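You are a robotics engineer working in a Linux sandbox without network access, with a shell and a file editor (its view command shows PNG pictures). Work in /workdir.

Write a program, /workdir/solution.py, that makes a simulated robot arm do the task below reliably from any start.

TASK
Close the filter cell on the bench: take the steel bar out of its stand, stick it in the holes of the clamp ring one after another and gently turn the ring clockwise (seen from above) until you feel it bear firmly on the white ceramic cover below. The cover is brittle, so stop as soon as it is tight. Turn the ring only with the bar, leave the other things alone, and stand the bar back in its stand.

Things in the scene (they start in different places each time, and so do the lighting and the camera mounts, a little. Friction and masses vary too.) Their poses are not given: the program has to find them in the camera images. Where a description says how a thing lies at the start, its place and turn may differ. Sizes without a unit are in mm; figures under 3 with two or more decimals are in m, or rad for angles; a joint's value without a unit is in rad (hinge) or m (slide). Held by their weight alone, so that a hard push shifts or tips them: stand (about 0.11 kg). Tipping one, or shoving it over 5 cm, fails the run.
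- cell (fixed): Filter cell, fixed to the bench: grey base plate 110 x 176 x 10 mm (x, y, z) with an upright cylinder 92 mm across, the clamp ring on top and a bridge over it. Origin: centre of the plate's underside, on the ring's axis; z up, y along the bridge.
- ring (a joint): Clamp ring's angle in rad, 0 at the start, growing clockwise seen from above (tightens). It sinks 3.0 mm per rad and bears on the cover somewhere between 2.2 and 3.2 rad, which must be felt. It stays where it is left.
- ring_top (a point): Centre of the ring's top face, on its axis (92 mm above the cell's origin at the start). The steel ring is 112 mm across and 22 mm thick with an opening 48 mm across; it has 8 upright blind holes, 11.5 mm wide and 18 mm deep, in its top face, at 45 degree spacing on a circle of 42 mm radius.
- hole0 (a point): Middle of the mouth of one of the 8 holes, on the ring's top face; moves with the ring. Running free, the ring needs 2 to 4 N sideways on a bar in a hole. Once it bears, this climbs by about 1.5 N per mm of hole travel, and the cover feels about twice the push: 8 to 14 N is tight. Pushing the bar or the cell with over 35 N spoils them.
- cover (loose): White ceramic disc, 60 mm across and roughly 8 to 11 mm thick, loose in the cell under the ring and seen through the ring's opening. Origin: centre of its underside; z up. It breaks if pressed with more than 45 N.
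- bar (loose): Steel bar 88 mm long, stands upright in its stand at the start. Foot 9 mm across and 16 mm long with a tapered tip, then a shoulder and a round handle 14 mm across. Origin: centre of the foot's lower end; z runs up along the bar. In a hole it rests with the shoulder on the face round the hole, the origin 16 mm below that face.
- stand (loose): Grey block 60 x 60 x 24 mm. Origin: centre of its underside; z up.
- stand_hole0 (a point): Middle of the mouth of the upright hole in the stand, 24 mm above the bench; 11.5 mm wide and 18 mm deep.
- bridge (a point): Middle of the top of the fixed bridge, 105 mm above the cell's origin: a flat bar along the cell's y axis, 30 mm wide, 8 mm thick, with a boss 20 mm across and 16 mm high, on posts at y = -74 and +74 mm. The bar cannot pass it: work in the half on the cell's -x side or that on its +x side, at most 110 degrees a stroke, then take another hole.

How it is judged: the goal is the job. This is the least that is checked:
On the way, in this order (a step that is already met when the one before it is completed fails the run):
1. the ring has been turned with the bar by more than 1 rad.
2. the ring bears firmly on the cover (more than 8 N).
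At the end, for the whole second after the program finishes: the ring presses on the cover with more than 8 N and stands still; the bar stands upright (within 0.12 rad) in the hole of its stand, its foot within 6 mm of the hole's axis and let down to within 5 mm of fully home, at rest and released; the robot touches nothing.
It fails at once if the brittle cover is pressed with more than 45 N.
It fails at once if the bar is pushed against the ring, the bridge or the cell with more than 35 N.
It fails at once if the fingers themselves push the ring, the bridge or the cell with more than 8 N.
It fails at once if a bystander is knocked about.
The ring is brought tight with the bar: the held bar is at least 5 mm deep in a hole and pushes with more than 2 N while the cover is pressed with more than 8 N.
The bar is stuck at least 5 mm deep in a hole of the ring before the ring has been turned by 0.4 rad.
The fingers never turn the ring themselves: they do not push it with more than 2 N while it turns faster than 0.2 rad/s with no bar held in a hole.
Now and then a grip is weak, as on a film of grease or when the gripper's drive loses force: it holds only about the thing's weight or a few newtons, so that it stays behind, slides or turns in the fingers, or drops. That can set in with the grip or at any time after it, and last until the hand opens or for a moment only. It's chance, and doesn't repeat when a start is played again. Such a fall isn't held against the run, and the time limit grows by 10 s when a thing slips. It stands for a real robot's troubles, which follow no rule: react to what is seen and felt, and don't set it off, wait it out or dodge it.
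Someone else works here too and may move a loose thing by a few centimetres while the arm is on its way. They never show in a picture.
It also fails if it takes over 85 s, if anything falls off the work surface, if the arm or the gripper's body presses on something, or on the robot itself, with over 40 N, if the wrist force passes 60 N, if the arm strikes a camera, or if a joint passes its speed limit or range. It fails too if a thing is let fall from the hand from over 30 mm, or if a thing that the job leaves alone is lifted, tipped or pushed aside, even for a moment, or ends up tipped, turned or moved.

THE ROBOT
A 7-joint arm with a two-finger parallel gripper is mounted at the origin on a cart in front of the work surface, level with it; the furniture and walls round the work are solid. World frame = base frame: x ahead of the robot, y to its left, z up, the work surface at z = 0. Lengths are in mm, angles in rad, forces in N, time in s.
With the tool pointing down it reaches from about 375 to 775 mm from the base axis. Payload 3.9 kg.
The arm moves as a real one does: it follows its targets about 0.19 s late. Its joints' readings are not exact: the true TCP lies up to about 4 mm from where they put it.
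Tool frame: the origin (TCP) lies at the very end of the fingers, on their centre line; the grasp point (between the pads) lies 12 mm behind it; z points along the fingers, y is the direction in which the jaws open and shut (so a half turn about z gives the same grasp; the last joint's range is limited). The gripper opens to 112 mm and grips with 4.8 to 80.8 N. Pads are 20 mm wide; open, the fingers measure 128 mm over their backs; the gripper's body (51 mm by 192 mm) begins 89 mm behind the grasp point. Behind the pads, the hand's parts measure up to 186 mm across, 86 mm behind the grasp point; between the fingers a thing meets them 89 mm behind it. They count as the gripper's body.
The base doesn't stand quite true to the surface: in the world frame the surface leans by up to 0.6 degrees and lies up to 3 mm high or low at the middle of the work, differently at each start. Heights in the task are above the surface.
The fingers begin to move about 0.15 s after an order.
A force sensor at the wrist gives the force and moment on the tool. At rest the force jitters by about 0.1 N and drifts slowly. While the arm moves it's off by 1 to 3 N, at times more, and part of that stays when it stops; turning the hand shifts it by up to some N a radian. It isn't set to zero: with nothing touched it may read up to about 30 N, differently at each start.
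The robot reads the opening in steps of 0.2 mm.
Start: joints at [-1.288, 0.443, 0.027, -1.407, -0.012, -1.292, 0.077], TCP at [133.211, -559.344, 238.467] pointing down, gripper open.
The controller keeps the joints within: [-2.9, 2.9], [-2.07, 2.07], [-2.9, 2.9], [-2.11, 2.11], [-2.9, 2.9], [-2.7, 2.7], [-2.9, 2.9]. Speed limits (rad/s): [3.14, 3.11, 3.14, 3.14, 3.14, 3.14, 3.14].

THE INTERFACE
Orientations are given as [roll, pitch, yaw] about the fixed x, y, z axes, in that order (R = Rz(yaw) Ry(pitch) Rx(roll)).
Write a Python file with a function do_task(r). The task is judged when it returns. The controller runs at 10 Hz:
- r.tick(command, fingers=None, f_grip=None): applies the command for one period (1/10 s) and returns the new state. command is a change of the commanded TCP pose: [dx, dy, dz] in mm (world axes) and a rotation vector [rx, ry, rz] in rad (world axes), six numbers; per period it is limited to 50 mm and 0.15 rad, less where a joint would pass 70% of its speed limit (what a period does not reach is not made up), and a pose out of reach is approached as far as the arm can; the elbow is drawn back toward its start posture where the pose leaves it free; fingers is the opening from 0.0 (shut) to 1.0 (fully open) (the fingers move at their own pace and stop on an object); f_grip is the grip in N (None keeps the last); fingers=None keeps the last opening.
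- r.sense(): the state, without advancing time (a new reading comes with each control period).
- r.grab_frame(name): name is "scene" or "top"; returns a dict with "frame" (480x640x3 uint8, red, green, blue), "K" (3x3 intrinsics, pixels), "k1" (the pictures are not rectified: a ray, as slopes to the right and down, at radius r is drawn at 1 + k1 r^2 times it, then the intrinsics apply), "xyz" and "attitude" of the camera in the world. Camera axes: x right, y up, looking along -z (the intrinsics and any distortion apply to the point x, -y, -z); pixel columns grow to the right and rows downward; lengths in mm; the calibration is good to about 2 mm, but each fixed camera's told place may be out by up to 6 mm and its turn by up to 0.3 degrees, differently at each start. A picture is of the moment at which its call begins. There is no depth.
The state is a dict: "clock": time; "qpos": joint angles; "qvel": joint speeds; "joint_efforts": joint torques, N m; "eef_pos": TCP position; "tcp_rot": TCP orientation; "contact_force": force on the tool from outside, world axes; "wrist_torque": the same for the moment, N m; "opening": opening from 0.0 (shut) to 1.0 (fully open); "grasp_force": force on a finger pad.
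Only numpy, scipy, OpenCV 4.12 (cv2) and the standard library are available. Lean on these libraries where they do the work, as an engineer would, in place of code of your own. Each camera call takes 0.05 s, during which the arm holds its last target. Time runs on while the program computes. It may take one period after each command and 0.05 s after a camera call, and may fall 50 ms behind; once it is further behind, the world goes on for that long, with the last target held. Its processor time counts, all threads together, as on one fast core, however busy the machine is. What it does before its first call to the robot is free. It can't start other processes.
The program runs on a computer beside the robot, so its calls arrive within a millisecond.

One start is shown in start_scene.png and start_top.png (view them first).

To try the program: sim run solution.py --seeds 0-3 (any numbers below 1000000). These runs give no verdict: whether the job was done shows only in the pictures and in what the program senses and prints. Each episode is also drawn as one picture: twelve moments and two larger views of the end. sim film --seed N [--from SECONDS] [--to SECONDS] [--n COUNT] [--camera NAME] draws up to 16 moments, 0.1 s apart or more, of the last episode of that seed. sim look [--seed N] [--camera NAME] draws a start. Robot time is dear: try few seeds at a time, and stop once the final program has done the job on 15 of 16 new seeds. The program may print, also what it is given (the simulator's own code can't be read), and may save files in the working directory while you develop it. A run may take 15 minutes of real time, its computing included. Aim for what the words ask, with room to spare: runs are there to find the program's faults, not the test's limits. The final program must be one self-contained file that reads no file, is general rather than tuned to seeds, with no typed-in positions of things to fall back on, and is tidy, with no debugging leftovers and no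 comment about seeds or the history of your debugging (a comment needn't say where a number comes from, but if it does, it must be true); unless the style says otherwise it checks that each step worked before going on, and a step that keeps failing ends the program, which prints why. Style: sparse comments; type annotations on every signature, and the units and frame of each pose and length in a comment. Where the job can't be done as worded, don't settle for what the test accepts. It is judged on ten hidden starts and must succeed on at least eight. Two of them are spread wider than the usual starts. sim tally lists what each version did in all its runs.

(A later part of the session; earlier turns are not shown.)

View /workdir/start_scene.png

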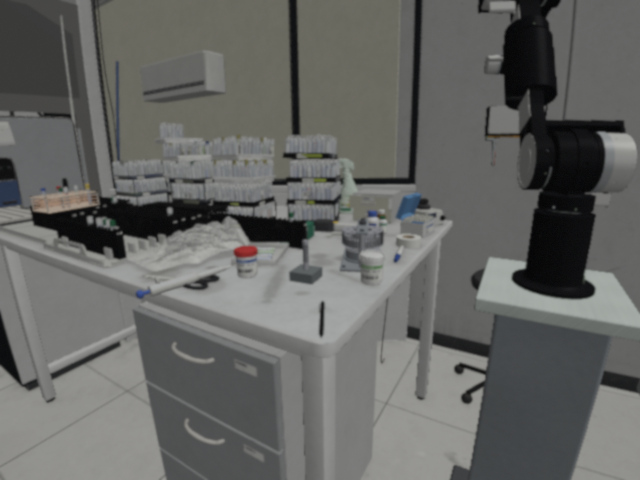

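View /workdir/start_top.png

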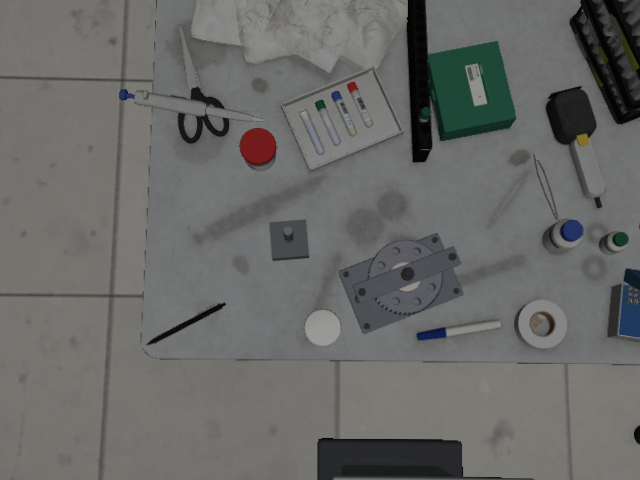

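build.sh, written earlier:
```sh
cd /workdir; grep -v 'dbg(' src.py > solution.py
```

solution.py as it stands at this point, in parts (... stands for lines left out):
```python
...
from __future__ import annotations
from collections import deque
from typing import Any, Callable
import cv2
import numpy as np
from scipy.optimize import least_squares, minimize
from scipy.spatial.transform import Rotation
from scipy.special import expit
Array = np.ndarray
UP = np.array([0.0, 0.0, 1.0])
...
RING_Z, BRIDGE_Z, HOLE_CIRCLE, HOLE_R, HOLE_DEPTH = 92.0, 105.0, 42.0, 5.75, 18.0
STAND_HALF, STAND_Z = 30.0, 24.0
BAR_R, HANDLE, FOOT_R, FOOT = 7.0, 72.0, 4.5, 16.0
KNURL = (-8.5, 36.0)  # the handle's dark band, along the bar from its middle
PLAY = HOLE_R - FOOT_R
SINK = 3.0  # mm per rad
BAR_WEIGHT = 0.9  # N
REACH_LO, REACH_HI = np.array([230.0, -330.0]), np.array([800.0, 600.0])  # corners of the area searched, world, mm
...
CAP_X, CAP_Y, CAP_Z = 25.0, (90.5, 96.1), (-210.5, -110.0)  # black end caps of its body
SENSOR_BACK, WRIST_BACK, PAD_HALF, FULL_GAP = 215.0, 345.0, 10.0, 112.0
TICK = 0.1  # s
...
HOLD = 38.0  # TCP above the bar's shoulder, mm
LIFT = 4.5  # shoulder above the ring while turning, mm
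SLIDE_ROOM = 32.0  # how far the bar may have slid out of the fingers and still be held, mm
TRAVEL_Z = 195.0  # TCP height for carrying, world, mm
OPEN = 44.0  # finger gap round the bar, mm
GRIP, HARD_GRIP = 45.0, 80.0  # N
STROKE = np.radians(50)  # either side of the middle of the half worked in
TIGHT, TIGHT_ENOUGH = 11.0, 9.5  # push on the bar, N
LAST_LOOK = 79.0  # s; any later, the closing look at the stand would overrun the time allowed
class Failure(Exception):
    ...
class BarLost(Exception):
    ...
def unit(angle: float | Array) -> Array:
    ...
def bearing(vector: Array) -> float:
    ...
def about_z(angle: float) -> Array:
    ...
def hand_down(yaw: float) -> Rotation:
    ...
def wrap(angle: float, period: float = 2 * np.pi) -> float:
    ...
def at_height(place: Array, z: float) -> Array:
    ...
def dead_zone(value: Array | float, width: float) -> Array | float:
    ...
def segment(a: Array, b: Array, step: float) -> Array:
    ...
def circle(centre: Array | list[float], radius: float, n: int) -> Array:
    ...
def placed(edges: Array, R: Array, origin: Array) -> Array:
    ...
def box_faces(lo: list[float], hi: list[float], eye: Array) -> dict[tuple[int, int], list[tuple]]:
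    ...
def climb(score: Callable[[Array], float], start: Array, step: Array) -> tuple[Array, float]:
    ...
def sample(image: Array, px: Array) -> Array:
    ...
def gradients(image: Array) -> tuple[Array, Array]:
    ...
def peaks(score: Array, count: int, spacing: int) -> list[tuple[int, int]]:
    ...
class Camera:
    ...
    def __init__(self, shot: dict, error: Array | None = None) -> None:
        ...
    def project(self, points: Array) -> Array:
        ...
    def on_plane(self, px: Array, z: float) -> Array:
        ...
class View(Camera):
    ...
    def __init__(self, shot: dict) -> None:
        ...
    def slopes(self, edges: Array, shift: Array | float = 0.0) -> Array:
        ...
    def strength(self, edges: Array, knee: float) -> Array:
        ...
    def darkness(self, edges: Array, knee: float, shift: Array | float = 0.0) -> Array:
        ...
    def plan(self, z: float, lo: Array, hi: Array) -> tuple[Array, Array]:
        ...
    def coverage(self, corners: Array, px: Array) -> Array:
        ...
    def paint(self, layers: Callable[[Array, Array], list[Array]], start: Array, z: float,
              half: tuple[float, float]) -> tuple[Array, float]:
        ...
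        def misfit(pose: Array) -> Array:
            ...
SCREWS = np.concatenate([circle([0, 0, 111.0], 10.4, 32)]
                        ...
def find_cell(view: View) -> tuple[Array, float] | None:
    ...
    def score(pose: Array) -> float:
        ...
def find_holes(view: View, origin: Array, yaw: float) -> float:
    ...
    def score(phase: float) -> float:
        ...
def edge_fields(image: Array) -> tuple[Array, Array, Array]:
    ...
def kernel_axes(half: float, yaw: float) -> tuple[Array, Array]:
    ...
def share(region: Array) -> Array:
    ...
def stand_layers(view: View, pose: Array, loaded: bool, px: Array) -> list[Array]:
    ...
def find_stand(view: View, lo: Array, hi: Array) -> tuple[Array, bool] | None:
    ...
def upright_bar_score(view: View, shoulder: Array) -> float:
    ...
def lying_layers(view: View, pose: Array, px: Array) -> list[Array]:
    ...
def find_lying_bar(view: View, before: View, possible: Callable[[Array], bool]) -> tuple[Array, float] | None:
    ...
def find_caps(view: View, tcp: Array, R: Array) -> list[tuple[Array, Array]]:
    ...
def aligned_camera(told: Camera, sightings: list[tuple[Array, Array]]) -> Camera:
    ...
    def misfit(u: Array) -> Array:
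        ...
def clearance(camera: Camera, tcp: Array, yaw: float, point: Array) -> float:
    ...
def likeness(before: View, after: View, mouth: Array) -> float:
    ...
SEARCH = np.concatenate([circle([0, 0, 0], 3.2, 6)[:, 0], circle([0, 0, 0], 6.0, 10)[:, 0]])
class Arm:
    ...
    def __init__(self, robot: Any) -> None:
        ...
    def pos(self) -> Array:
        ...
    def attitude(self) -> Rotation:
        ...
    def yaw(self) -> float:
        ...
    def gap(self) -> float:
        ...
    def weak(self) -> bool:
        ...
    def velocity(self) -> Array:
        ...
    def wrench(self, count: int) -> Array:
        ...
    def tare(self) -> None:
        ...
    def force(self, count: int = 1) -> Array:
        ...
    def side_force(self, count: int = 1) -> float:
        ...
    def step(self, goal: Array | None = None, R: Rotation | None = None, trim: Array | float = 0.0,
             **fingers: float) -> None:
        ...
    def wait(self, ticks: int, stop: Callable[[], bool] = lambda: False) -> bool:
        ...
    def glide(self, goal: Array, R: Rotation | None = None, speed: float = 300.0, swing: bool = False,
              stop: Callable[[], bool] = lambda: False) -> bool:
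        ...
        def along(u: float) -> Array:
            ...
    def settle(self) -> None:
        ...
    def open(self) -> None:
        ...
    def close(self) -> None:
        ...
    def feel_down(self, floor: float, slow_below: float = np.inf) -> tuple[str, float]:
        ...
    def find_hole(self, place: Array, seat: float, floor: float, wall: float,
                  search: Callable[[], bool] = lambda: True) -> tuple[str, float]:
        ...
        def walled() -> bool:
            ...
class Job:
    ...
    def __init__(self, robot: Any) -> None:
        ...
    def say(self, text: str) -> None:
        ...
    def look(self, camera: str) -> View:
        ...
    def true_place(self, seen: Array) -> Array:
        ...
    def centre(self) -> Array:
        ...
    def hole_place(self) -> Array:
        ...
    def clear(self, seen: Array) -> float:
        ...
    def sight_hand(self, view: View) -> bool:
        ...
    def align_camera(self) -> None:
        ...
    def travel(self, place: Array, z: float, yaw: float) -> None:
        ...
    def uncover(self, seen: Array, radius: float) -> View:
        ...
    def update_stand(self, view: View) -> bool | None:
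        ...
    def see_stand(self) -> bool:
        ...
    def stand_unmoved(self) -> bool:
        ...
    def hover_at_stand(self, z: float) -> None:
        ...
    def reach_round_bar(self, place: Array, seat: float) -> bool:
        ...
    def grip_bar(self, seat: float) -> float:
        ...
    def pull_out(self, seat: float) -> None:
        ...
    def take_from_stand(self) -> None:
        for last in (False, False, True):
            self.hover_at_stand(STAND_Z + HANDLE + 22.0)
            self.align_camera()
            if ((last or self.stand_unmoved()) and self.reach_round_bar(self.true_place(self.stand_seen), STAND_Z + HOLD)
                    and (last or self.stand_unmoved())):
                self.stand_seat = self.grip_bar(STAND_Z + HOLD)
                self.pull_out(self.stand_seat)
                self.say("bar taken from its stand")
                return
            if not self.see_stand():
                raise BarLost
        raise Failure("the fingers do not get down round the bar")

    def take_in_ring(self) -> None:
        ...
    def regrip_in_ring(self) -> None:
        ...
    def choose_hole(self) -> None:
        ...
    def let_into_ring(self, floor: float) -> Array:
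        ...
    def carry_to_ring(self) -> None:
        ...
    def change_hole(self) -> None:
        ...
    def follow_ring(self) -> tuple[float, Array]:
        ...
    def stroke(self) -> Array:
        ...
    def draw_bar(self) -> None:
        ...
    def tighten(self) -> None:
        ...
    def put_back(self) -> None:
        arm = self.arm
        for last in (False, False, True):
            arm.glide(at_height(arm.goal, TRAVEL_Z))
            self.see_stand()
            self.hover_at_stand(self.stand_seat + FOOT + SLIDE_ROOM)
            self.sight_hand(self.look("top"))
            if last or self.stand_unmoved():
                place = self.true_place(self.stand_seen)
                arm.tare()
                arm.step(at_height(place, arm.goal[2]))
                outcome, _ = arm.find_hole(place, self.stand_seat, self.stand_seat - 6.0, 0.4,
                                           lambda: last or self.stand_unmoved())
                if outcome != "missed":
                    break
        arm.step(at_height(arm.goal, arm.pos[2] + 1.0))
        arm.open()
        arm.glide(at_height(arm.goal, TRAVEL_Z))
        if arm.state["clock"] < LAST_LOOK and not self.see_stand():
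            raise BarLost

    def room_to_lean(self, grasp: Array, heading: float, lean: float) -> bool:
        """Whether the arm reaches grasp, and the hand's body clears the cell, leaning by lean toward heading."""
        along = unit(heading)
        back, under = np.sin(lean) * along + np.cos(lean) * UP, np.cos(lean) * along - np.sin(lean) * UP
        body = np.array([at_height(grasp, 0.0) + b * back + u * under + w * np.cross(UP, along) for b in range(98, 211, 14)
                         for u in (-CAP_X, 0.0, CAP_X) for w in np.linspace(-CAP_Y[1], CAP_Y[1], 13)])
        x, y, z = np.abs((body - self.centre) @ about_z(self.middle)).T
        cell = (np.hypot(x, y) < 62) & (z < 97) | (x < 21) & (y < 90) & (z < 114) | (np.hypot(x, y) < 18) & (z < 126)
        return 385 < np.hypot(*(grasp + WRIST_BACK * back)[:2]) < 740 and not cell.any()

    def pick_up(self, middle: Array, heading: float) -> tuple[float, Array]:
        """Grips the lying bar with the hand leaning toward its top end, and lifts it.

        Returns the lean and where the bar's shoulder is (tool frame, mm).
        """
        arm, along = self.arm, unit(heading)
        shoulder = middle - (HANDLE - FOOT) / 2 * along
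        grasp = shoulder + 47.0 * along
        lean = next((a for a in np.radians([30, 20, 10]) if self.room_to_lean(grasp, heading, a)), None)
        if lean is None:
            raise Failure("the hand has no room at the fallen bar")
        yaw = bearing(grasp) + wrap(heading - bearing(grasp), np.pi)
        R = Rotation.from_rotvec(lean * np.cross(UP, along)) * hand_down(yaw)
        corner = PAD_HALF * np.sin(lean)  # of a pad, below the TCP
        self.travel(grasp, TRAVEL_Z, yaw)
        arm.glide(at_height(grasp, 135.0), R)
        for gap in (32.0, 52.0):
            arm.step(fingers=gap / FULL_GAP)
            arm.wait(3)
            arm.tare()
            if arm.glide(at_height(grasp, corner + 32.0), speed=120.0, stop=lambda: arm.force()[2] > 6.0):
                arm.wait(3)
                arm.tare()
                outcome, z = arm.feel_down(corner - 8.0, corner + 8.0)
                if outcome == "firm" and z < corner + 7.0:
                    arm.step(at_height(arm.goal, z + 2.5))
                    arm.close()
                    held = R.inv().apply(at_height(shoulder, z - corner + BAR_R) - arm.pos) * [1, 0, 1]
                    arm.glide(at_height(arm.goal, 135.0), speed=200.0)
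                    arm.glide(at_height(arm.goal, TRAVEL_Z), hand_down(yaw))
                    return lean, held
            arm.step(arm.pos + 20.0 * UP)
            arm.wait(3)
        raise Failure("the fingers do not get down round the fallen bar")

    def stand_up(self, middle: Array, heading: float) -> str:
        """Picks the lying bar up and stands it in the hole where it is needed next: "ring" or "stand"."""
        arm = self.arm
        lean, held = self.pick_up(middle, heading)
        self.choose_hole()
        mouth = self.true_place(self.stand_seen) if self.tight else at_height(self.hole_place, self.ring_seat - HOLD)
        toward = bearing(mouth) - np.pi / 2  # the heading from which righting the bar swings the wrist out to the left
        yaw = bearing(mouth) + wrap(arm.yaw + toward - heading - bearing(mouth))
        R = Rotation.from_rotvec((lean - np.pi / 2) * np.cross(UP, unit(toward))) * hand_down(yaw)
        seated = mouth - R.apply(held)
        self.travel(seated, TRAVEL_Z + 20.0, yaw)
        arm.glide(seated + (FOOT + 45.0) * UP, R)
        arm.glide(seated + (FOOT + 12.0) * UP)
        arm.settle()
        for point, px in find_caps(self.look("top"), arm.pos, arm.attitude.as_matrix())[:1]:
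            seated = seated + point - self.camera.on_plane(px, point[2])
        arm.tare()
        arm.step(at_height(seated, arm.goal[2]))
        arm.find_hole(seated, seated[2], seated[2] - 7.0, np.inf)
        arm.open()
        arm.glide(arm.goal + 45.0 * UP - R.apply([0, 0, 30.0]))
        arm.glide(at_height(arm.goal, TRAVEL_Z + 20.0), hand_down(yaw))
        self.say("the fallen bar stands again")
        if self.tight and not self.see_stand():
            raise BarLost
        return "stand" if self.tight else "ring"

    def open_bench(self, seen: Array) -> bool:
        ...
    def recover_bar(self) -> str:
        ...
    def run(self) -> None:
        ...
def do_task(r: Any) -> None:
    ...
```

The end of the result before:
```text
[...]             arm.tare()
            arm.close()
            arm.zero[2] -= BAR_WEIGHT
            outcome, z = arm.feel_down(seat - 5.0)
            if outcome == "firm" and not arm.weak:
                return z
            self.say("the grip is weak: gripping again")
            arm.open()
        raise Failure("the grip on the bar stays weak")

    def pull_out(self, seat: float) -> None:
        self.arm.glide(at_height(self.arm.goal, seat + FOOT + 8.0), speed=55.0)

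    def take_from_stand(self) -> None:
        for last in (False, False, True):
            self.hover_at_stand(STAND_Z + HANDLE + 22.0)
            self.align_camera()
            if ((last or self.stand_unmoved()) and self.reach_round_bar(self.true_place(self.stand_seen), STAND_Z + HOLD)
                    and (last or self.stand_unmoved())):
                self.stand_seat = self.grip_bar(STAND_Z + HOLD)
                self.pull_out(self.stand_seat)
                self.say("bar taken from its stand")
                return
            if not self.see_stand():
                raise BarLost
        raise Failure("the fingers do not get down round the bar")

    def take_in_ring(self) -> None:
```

```bash
cd /workdir && python3 - <<'E'
s=open('src.py').read()
def rep(a,b):
    global s
    assert s.count(a)==1,(a,s.count(a))
    s=s.replace(a,b)
rep('''            if ((last or self.stand_unmoved()) and self.reach_round_bar(self.true_place(self.stand_seen), STAND_Z + HOLD)
                    and (last or self.stand_unmoved())):
''','''            place = self.true_place(self.stand_seen)
            if ((last or self.stand_unmoved()) and self.reach_round_bar(place, STAND_Z + HOLD)
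                    and (last or self.stand_unmoved())):
''')
rep('''        body = np.array([at_height(grasp, 0.0) + b * back + u * under + w * np.cross(UP, along) for b in range(98, 211, 14)
                         for u in (-CAP_X, 0.0, CAP_X) for w in np.linspace(-CAP_Y[1], CAP_Y[1], 13)])
''','''        body = np.array([at_height(grasp, 0.0) + b * back + u * under + w * np.cross(UP, along)
                         for b in range(98, 211, 14) for u in (-CAP_X, 0.0, CAP_X)
                         for w in np.linspace(-CAP_Y[1], CAP_Y[1], 13)])
''')
rep('''"""Whether the arm reaches grasp, and the hand's body clears the cell, leaning by lean toward heading."""''',
    '''"""Whether the arm reaches grasp (world, mm), and the hand clears the cell, leaning toward heading."""''')
rep('''"""Grips the lying bar with the hand leaning toward its top end, and lifts it.

        Returns the lean and where''','''"""Grips the bar lying at middle (world, mm), the hand leaning toward its top end, and lifts it.

        Returns the lean (rad) and where''')
rep('''"""Picks the lying bar up and stands it in the hole where it is needed next: "ring" or "stand"."""''',
    '''"""Stands the bar lying at middle (world, mm) in the hole where it is needed next: "ring" or "stand"."""''')
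rep('''        if arm.state["clock"] < LAST_LOOK and not self.see_stand():
            raise BarLost
''','''        if arm.state["clock"] > LAST_LOOK:
            self.say("no time is left to look at the bar in its stand")
        elif not self.see_stand():
            raise BarLost
''')
open('src.py','w').write(s)
E
bash build.sh; awk 'length>120{print FILENAME": "FNR}' solution.py; python3 -c "import solution" && grep -n "dbg\|seed" solution.py; sim run solution.py --seeds 100-103
```

```text
seed 100: ran (50.47 s, 0.87 s of it while the program computed)
  peaks (forces smoothed over 0.04 s; joint_speed as a share of its limit): {'wrist_N': 17.62, 'joint_speed': 0.36}
  printed:
     10.8 s  bar taken from its stand
     24.4 s  ring at 1.64 rad, last push 4.2 N
     36.3 s  ring at 2.58 rad, last push 11.0 N
     48.9 s  done: the ring is tight and the bar is back in its stand
seed 101: ran (49.53 s, 0.93 s of it while the program computed)
  peaks (forces smoothed over 0.04 s; joint_speed as a share of its limit): {'wrist_N': 21.81, 'joint_speed': 0.36}
  printed:
     10.8 s  bar taken from its stand
     24.9 s  ring at 1.61 rad, last push 4.3 N
     36.4 s  ring at 2.52 rad, last push 11.5 N
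     48.0 s  done: the ring is tight and the bar is back in its stand
seed 102: ran (49.8 s, 0.8 s of it while the program computed)
  peaks (forces smoothed over 0.04 s; joint_speed as a share of its limit): {'wrist_N': 18.36, 'joint_speed': 0.36}
  printed:
     10.8 s  bar taken from its stand
     25.0 s  ring at 1.64 rad, last push 3.9 N
     36.8 s  ring at 2.52 rad, last push 11.0 N
     48.3 s  done: the ring is tight and the bar is back in its stand
seed 103: ran (52.22 s, 0.72 s of it while the program computed)
  peaks (forces smoothed over 0.04 s; joint_speed as a share of its limit): {'wrist_N': 19.63, 'joint_speed': 0.36}
  printed:
     11.0 s  bar taken from its stand
     24.8 s  ring at 1.62 rad, last push 3.9 N
     38.4 s  ring at 3.10 rad, last push 12.9 N
     50.7 s  done: the ring is tight and the bar is back in its stand
seed 100 drawn, picture: /workdir/pics/film_60_100.png
seed 101 drawn, picture: /workdir/pics/film_60_101.png
seed 102 drawn, picture: /workdir/pics/film_60_102.png
seed 103 drawn, picture: /workdir/pics/film_60_103.png
4 run
```

View /workdir/pics/film_60_103.png

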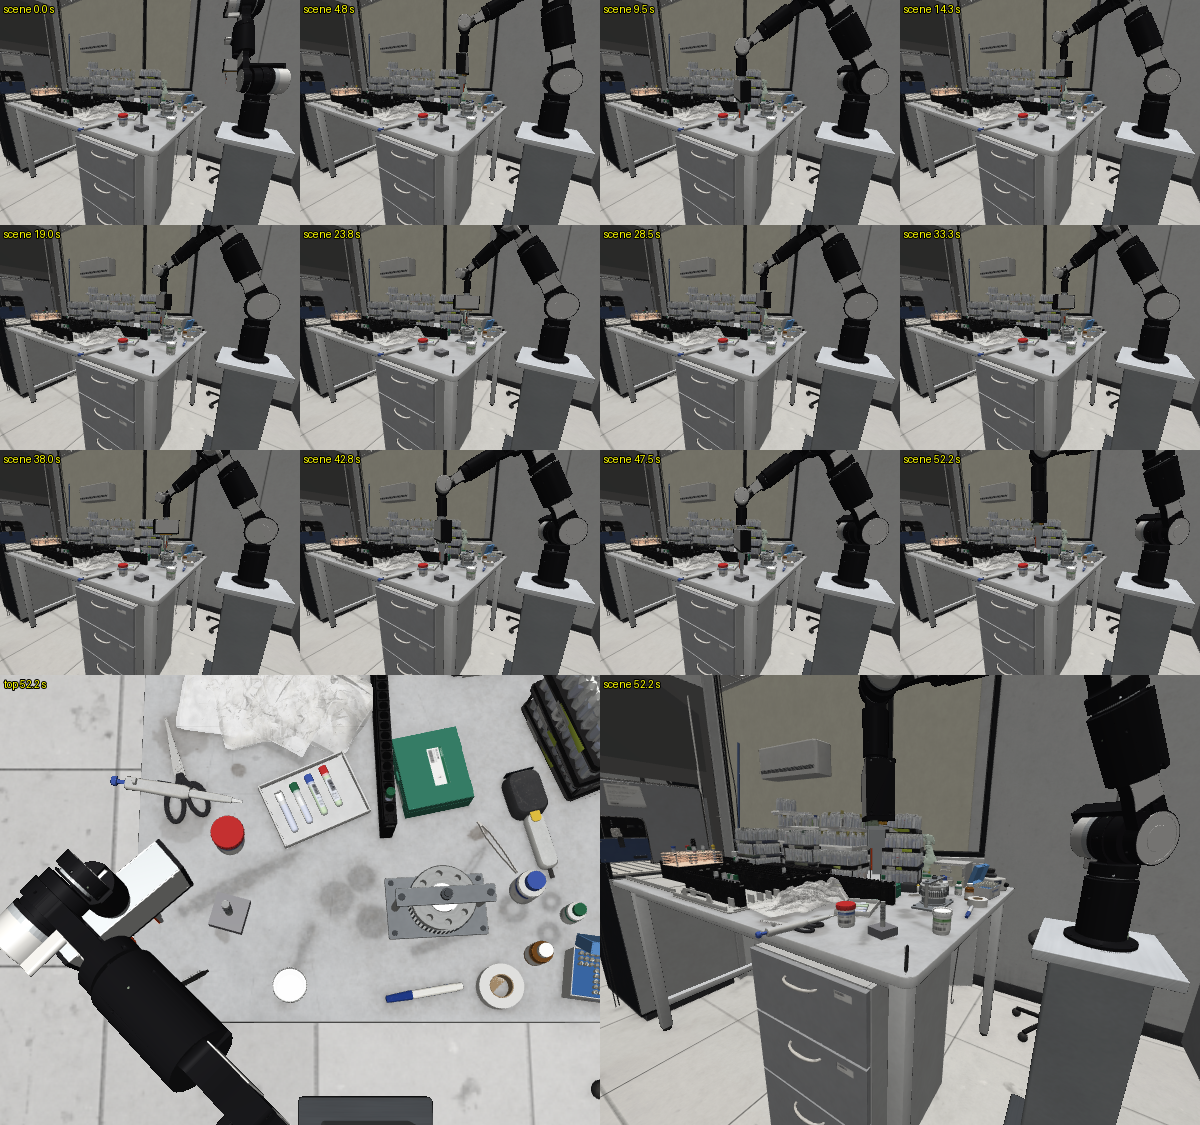

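```bash
cd /workdir && sim run solution.py --seeds 104-109
```

```text
seed 104: ran (51.82 s, 0.82 s of it while the program computed)
  peaks (forces smoothed over 0.04 s; joint_speed as a share of its limit): {'wrist_N': 18.75, 'joint_speed': 0.36}
  printed:
     11.2 s  bar taken from its stand
     25.1 s  ring at 1.63 rad, last push 3.9 N
     37.6 s  ring at 2.62 rad, last push 11.0 N
     50.3 s  done: the ring is tight and the bar is back in its stand
seed 105: ran (51.53 s, 0.82 s of it while the program computed)
  peaks (forces smoothed over 0.04 s; joint_speed as a share of its limit): {'wrist_N': 21.32, 'joint_speed': 0.41}
  printed:
     11.3 s  bar taken from its stand
     24.9 s  ring at 1.66 rad, last push 4.0 N
     37.4 s  ring at 2.53 rad, last push 11.2 N
     50.0 s  done: the ring is tight and the bar is back in its stand
seed 106: ran (52.9 s, 0.8 s of it while the program computed)
  peaks (forces smoothed over 0.04 s; joint_speed as a share of its limit): {'wrist_N': 18.47, 'joint_speed': 0.35}
  printed:
     11.2 s  bar taken from its stand
     24.9 s  ring at 1.63 rad, last push 4.0 N
     38.8 s  ring at 3.03 rad, last push 10.8 N
     51.4 s  done: the ring is tight and the bar is back in its stand
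seed 107: ran (50.36 s, 0.86 s of it while the program computed)
  peaks (forces smoothed over 0.04 s; joint_speed as a share of its limit): {'wrist_N': 21.69, 'joint_speed': 0.36}
  printed:
     10.5 s  bar taken from its stand
     24.0 s  ring at 1.64 rad, last push 3.5 N
     36.7 s  ring at 2.93 rad, last push 11.9 N
     48.8 s  done: the ring is tight and the bar is back in its stand
seed 108: ran (53.34 s, 0.64 s of it while the program computed)
  peaks (forces smoothed over 0.04 s; joint_speed as a share of its limit): {'wrist_N': 20.21, 'joint_speed': 0.36}
  printed:
     10.4 s  the grip is weak: gripping again
     13.5 s  bar taken from its stand
     27.3 s  ring at 1.64 rad, last push 3.7 N
     40.1 s  ring at 2.88 rad, last push 12.0 N
     51.8 s  done: the ring is tight and the bar is back in its stand
seed 109: ran (60.69 s, 0.79 s of it while the program computed)
  peaks (forces smoothed over 0.04 s; joint_speed as a share of its limit): {'wrist_N': 16.46, 'joint_speed': 0.36}
  printed:
     10.8 s  bar taken from its stand
     24.7 s  ring at 1.61 rad, last push 3.9 N
     38.6 s  ring at 3.12 rad, last push 9.0 N
     47.9 s  ring at 3.16 rad, last push 11.0 N
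     59.2 s  done: the ring is tight and the bar is back in its stand
seed 104 drawn, picture: /workdir/pics/film_66_104.png
seed 105 drawn, picture: /workdir/pics/film_66_105.png
seed 106 drawn, picture: /workdir/pics/film_66_106.png
seed 107 drawn, picture: /workdir/pics/film_66_107.png
seed 108 drawn, picture: /workdir/pics/film_66_108.png
seed 109 drawn, picture: /workdir/pics/film_66_109.png
6 run
```

```bash
cd /workdir && sim run solution.py --seeds 110-115
```

```text
seed 110: ran (60.73 s, 0.82 s of it while the program computed)
  peaks (forces smoothed over 0.04 s; joint_speed as a share of its limit): {'wrist_N': 16.5, 'joint_speed': 0.36}
  printed:
     11.0 s  bar taken from its stand
     24.8 s  ring at 1.64 rad, last push 3.5 N
     38.6 s  ring at 3.19 rad, last push 9.5 N
     47.8 s  ring at 3.23 rad, last push 11.3 N
     59.2 s  done: the ring is tight and the bar is back in its stand
seed 111: ran (52.95 s, 0.85 s of it while the program computed)
  peaks (forces smoothed over 0.04 s; joint_speed as a share of its limit): {'wrist_N': 16.35, 'joint_speed': 0.4}
  printed:
     10.7 s  bar taken from its stand
     18.3 s  the grip has given way: gripping again
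     26.9 s  ring at 1.69 rad, last push 3.7 N
     39.4 s  ring at 2.61 rad, last push 11.6 N
     51.4 s  done: the ring is tight and the bar is back in its stand
seed 112: ran (50.91 s, 0.81 s of it while the program computed)
  peaks (forces smoothed over 0.04 s; joint_speed as a share of its limit): {'wrist_N': 17.9, 'joint_speed': 0.36}
  printed:
     10.7 s  bar taken from its stand
     24.5 s  ring at 1.64 rad, last push 3.9 N
     37.1 s  ring at 2.61 rad, last push 11.4 N
     49.4 s  done: the ring is tight and the bar is back in its stand
seed 113: ran (50.74 s, 0.74 s of it while the program computed)
  peaks (forces smoothed over 0.04 s; joint_speed as a share of its limit): {'wrist_N': 21.94, 'joint_speed': 0.41}
  printed:
     10.6 s  bar taken from its stand
     24.3 s  ring at 1.66 rad, last push 3.6 N
     37.3 s  ring at 2.86 rad, last push 12.7 N
     49.2 s  done: the ring is tight and the bar is back in its stand
seed 114: ran (51.25 s, 0.75 s of it while the program computed)
  peaks (forces smoothed over 0.04 s; joint_speed as a share of its limit): {'wrist_N': 18.92, 'joint_speed': 0.36}
  printed:
     10.9 s  bar taken from its stand
     24.7 s  ring at 1.64 rad, last push 3.6 N
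     37.7 s  ring at 2.91 rad, last push 11.8 N
     49.7 s  done: the ring is tight and the bar is back in its stand
seed 115: ran (49.88 s, 0.78 s of it while the program computed)
  peaks (forces smoothed over 0.04 s; joint_speed as a share of its limit): {'wrist_N': 15.33, 'joint_speed': 0.4}
  printed:
     11.1 s  bar taken from its stand
     25.0 s  ring at 1.64 rad, last push 4.3 N
     37.1 s  ring at 2.75 rad, last push 11.9 N
     48.3 s  done: the ring is tight and the bar is back in its stand
seed 110 drawn, picture: /workdir/pics/film_72_110.png
seed 111 drawn, picture: /workdir/pics/film_72_111.png
seed 112 drawn, picture: /workdir/pics/film_72_112.png
seed 113 drawn, picture: /workdir/pics/film_72_113.png
seed 114 drawn, picture: /workdir/pics/film_72_114.png
seed 115 drawn, picture: /workdir/pics/film_72_115.png
6 run
```

```bash
cd /workdir && python3 - <<'E'
import cv2,glob,numpy as np
top=[];sc=[]
for s in range(100,116):
    f=glob.glob(f'pics/film_*_{s}.png')[0]
    im=cv2.imread(f)
    t=im[675:1125,0:600][110:370,130:560].copy()
    c=cv2.resize(im[675:1125,600:1200][170:310,190:420],(430,260),interpolation=cv2.INTER_CUBIC)
    for a in (t,c): cv2.putText(a,str(s),(4,18),0,0.6,(0,255,255),2)
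    top.append(t);sc.append(c)
for n,L in (('top',top),('scene',sc)):
    cv2.imwrite(f'd/end_{n}.png',np.vstack([np.hstack(L[i:i+4]) for i in range(0,16,4)]))
E
sim tally
```

View /workdir/d/end_top.png

View /workdir/d/end_scene.png

```text
version 1, cap.py: 4 runs, on seeds 0-3; peak wrist force 0 N, highest fall 0 mm, largest shift of a thing to be left alone 0 mm
version 2, cap.py: 24 runs, on seeds 4-27; peak wrist force 0 N, highest fall 0 mm, largest shift of a thing to be left alone 0 mm
version 3, ex1.py: 1 runs, on seeds 0; peak wrist force 1 N, highest fall 0 mm, largest shift of a thing to be left alone 0 mm
version 4, ex2.py: 1 runs, on seeds 1; peak wrist force 29 N, highest fall 0 mm, largest shift of a thing to be left alone 0 mm
version 5, dev.py: 2 runs, on seeds 0-1; peak wrist force 22 N, highest fall 0 mm, largest shift of a thing to be left alone 0 mm
version 6, dev.py: 4 runs, on seeds 0-3; peak wrist force 22 N, highest fall 0 mm, largest shift of a thing to be left alone 0 mm
version 7, dev.py: 8 runs, on seeds 4-11; peak wrist force 21 N, highest fall 0 mm, largest shift of a thing to be left alone 0 mm
version 8, dev.py: 4 runs, on seeds 4-7; peak wrist force 51 N, highest fall 824 mm, largest shift of a thing to be left alone 0 mm
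version 9, dev.py: 4 runs, on seeds 0-3; peak wrist force 40 N, highest fall 122 mm, largest shift of a thing to be left alone 0 mm
version 10, dev.py: 4 runs, on seeds 1-4; peak wrist force 21 N, highest fall 116 mm, largest shift of a thing to be left alone 0 mm
version 11, solution.py as it stands: 16 runs, on seeds 100-115; peak wrist force 22 N, highest fall 0 mm, largest shift of a thing to be left alone 0 mm
```

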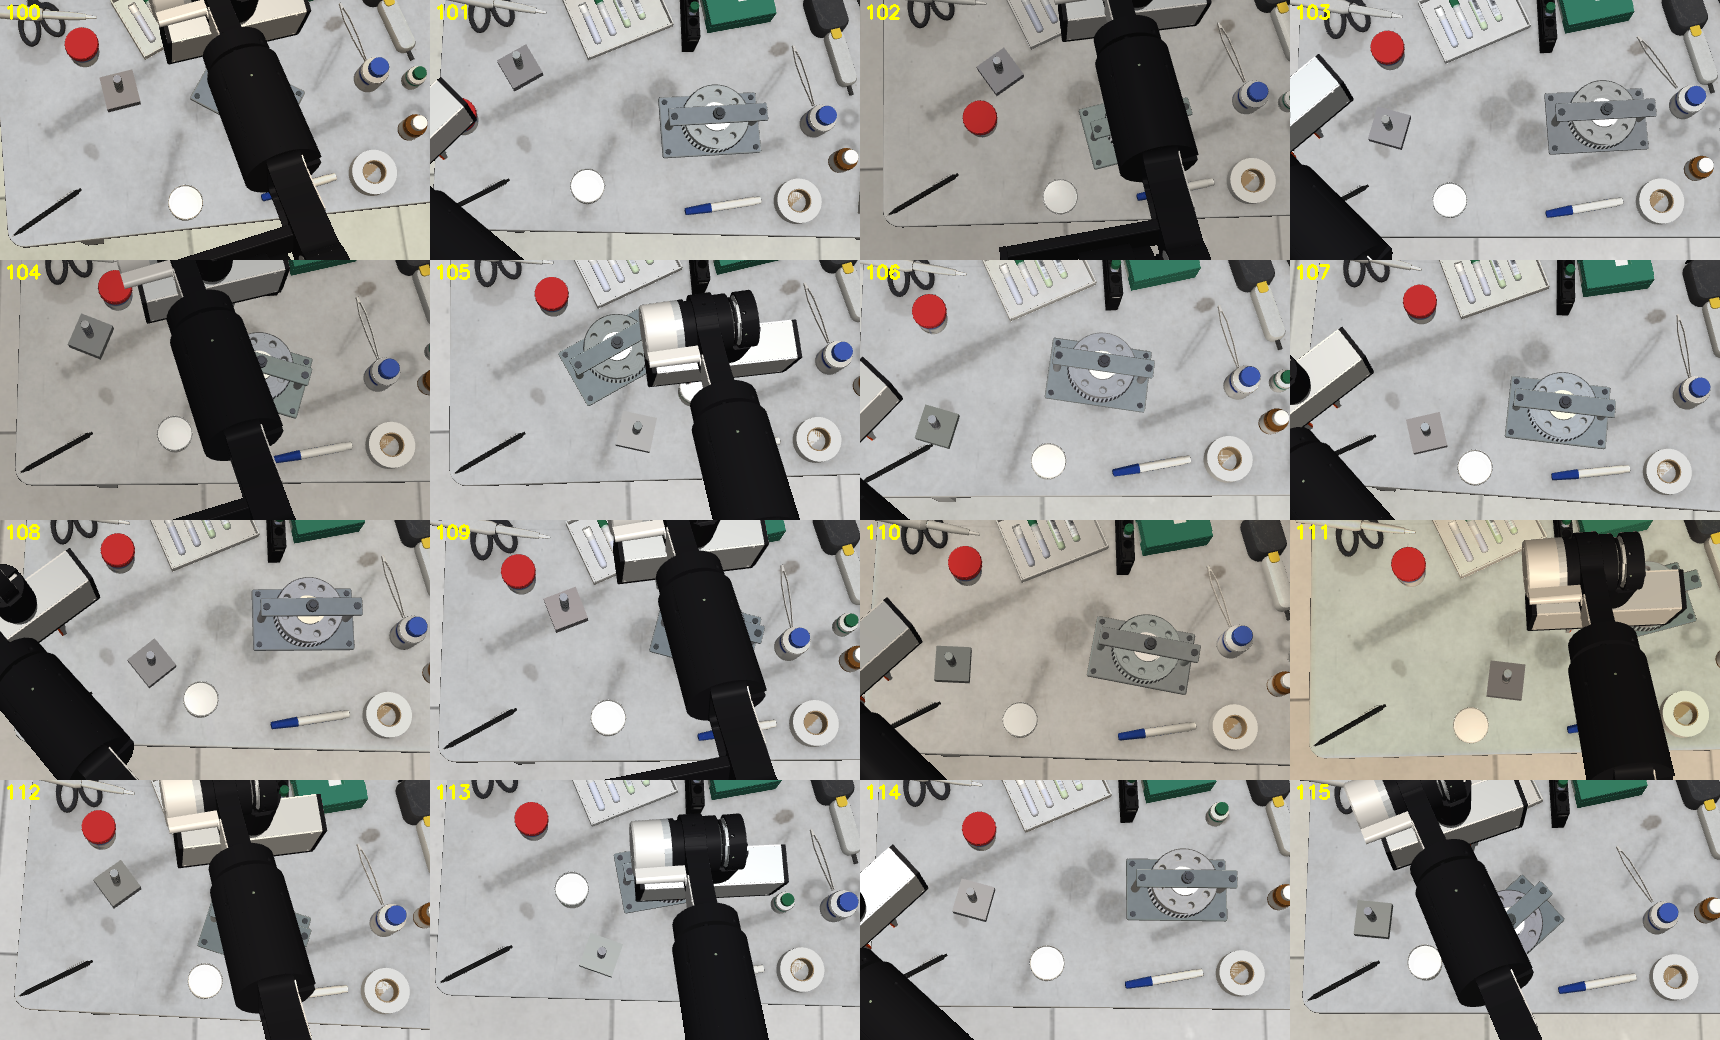

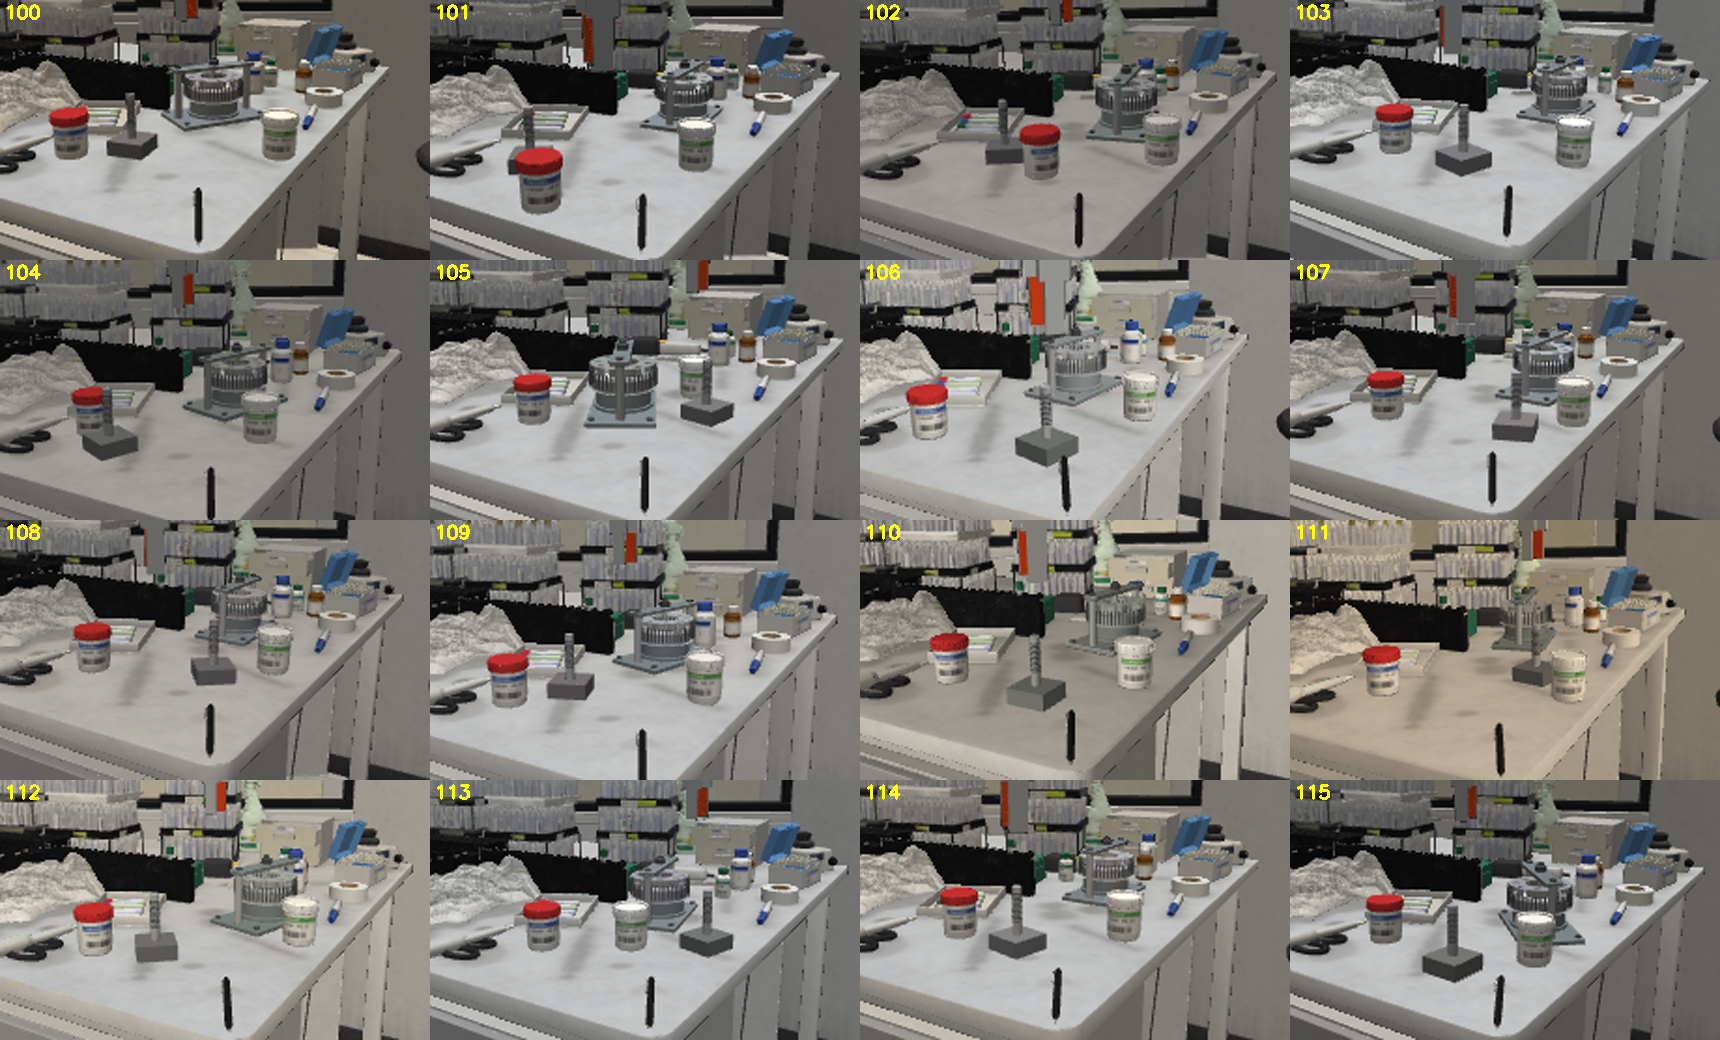

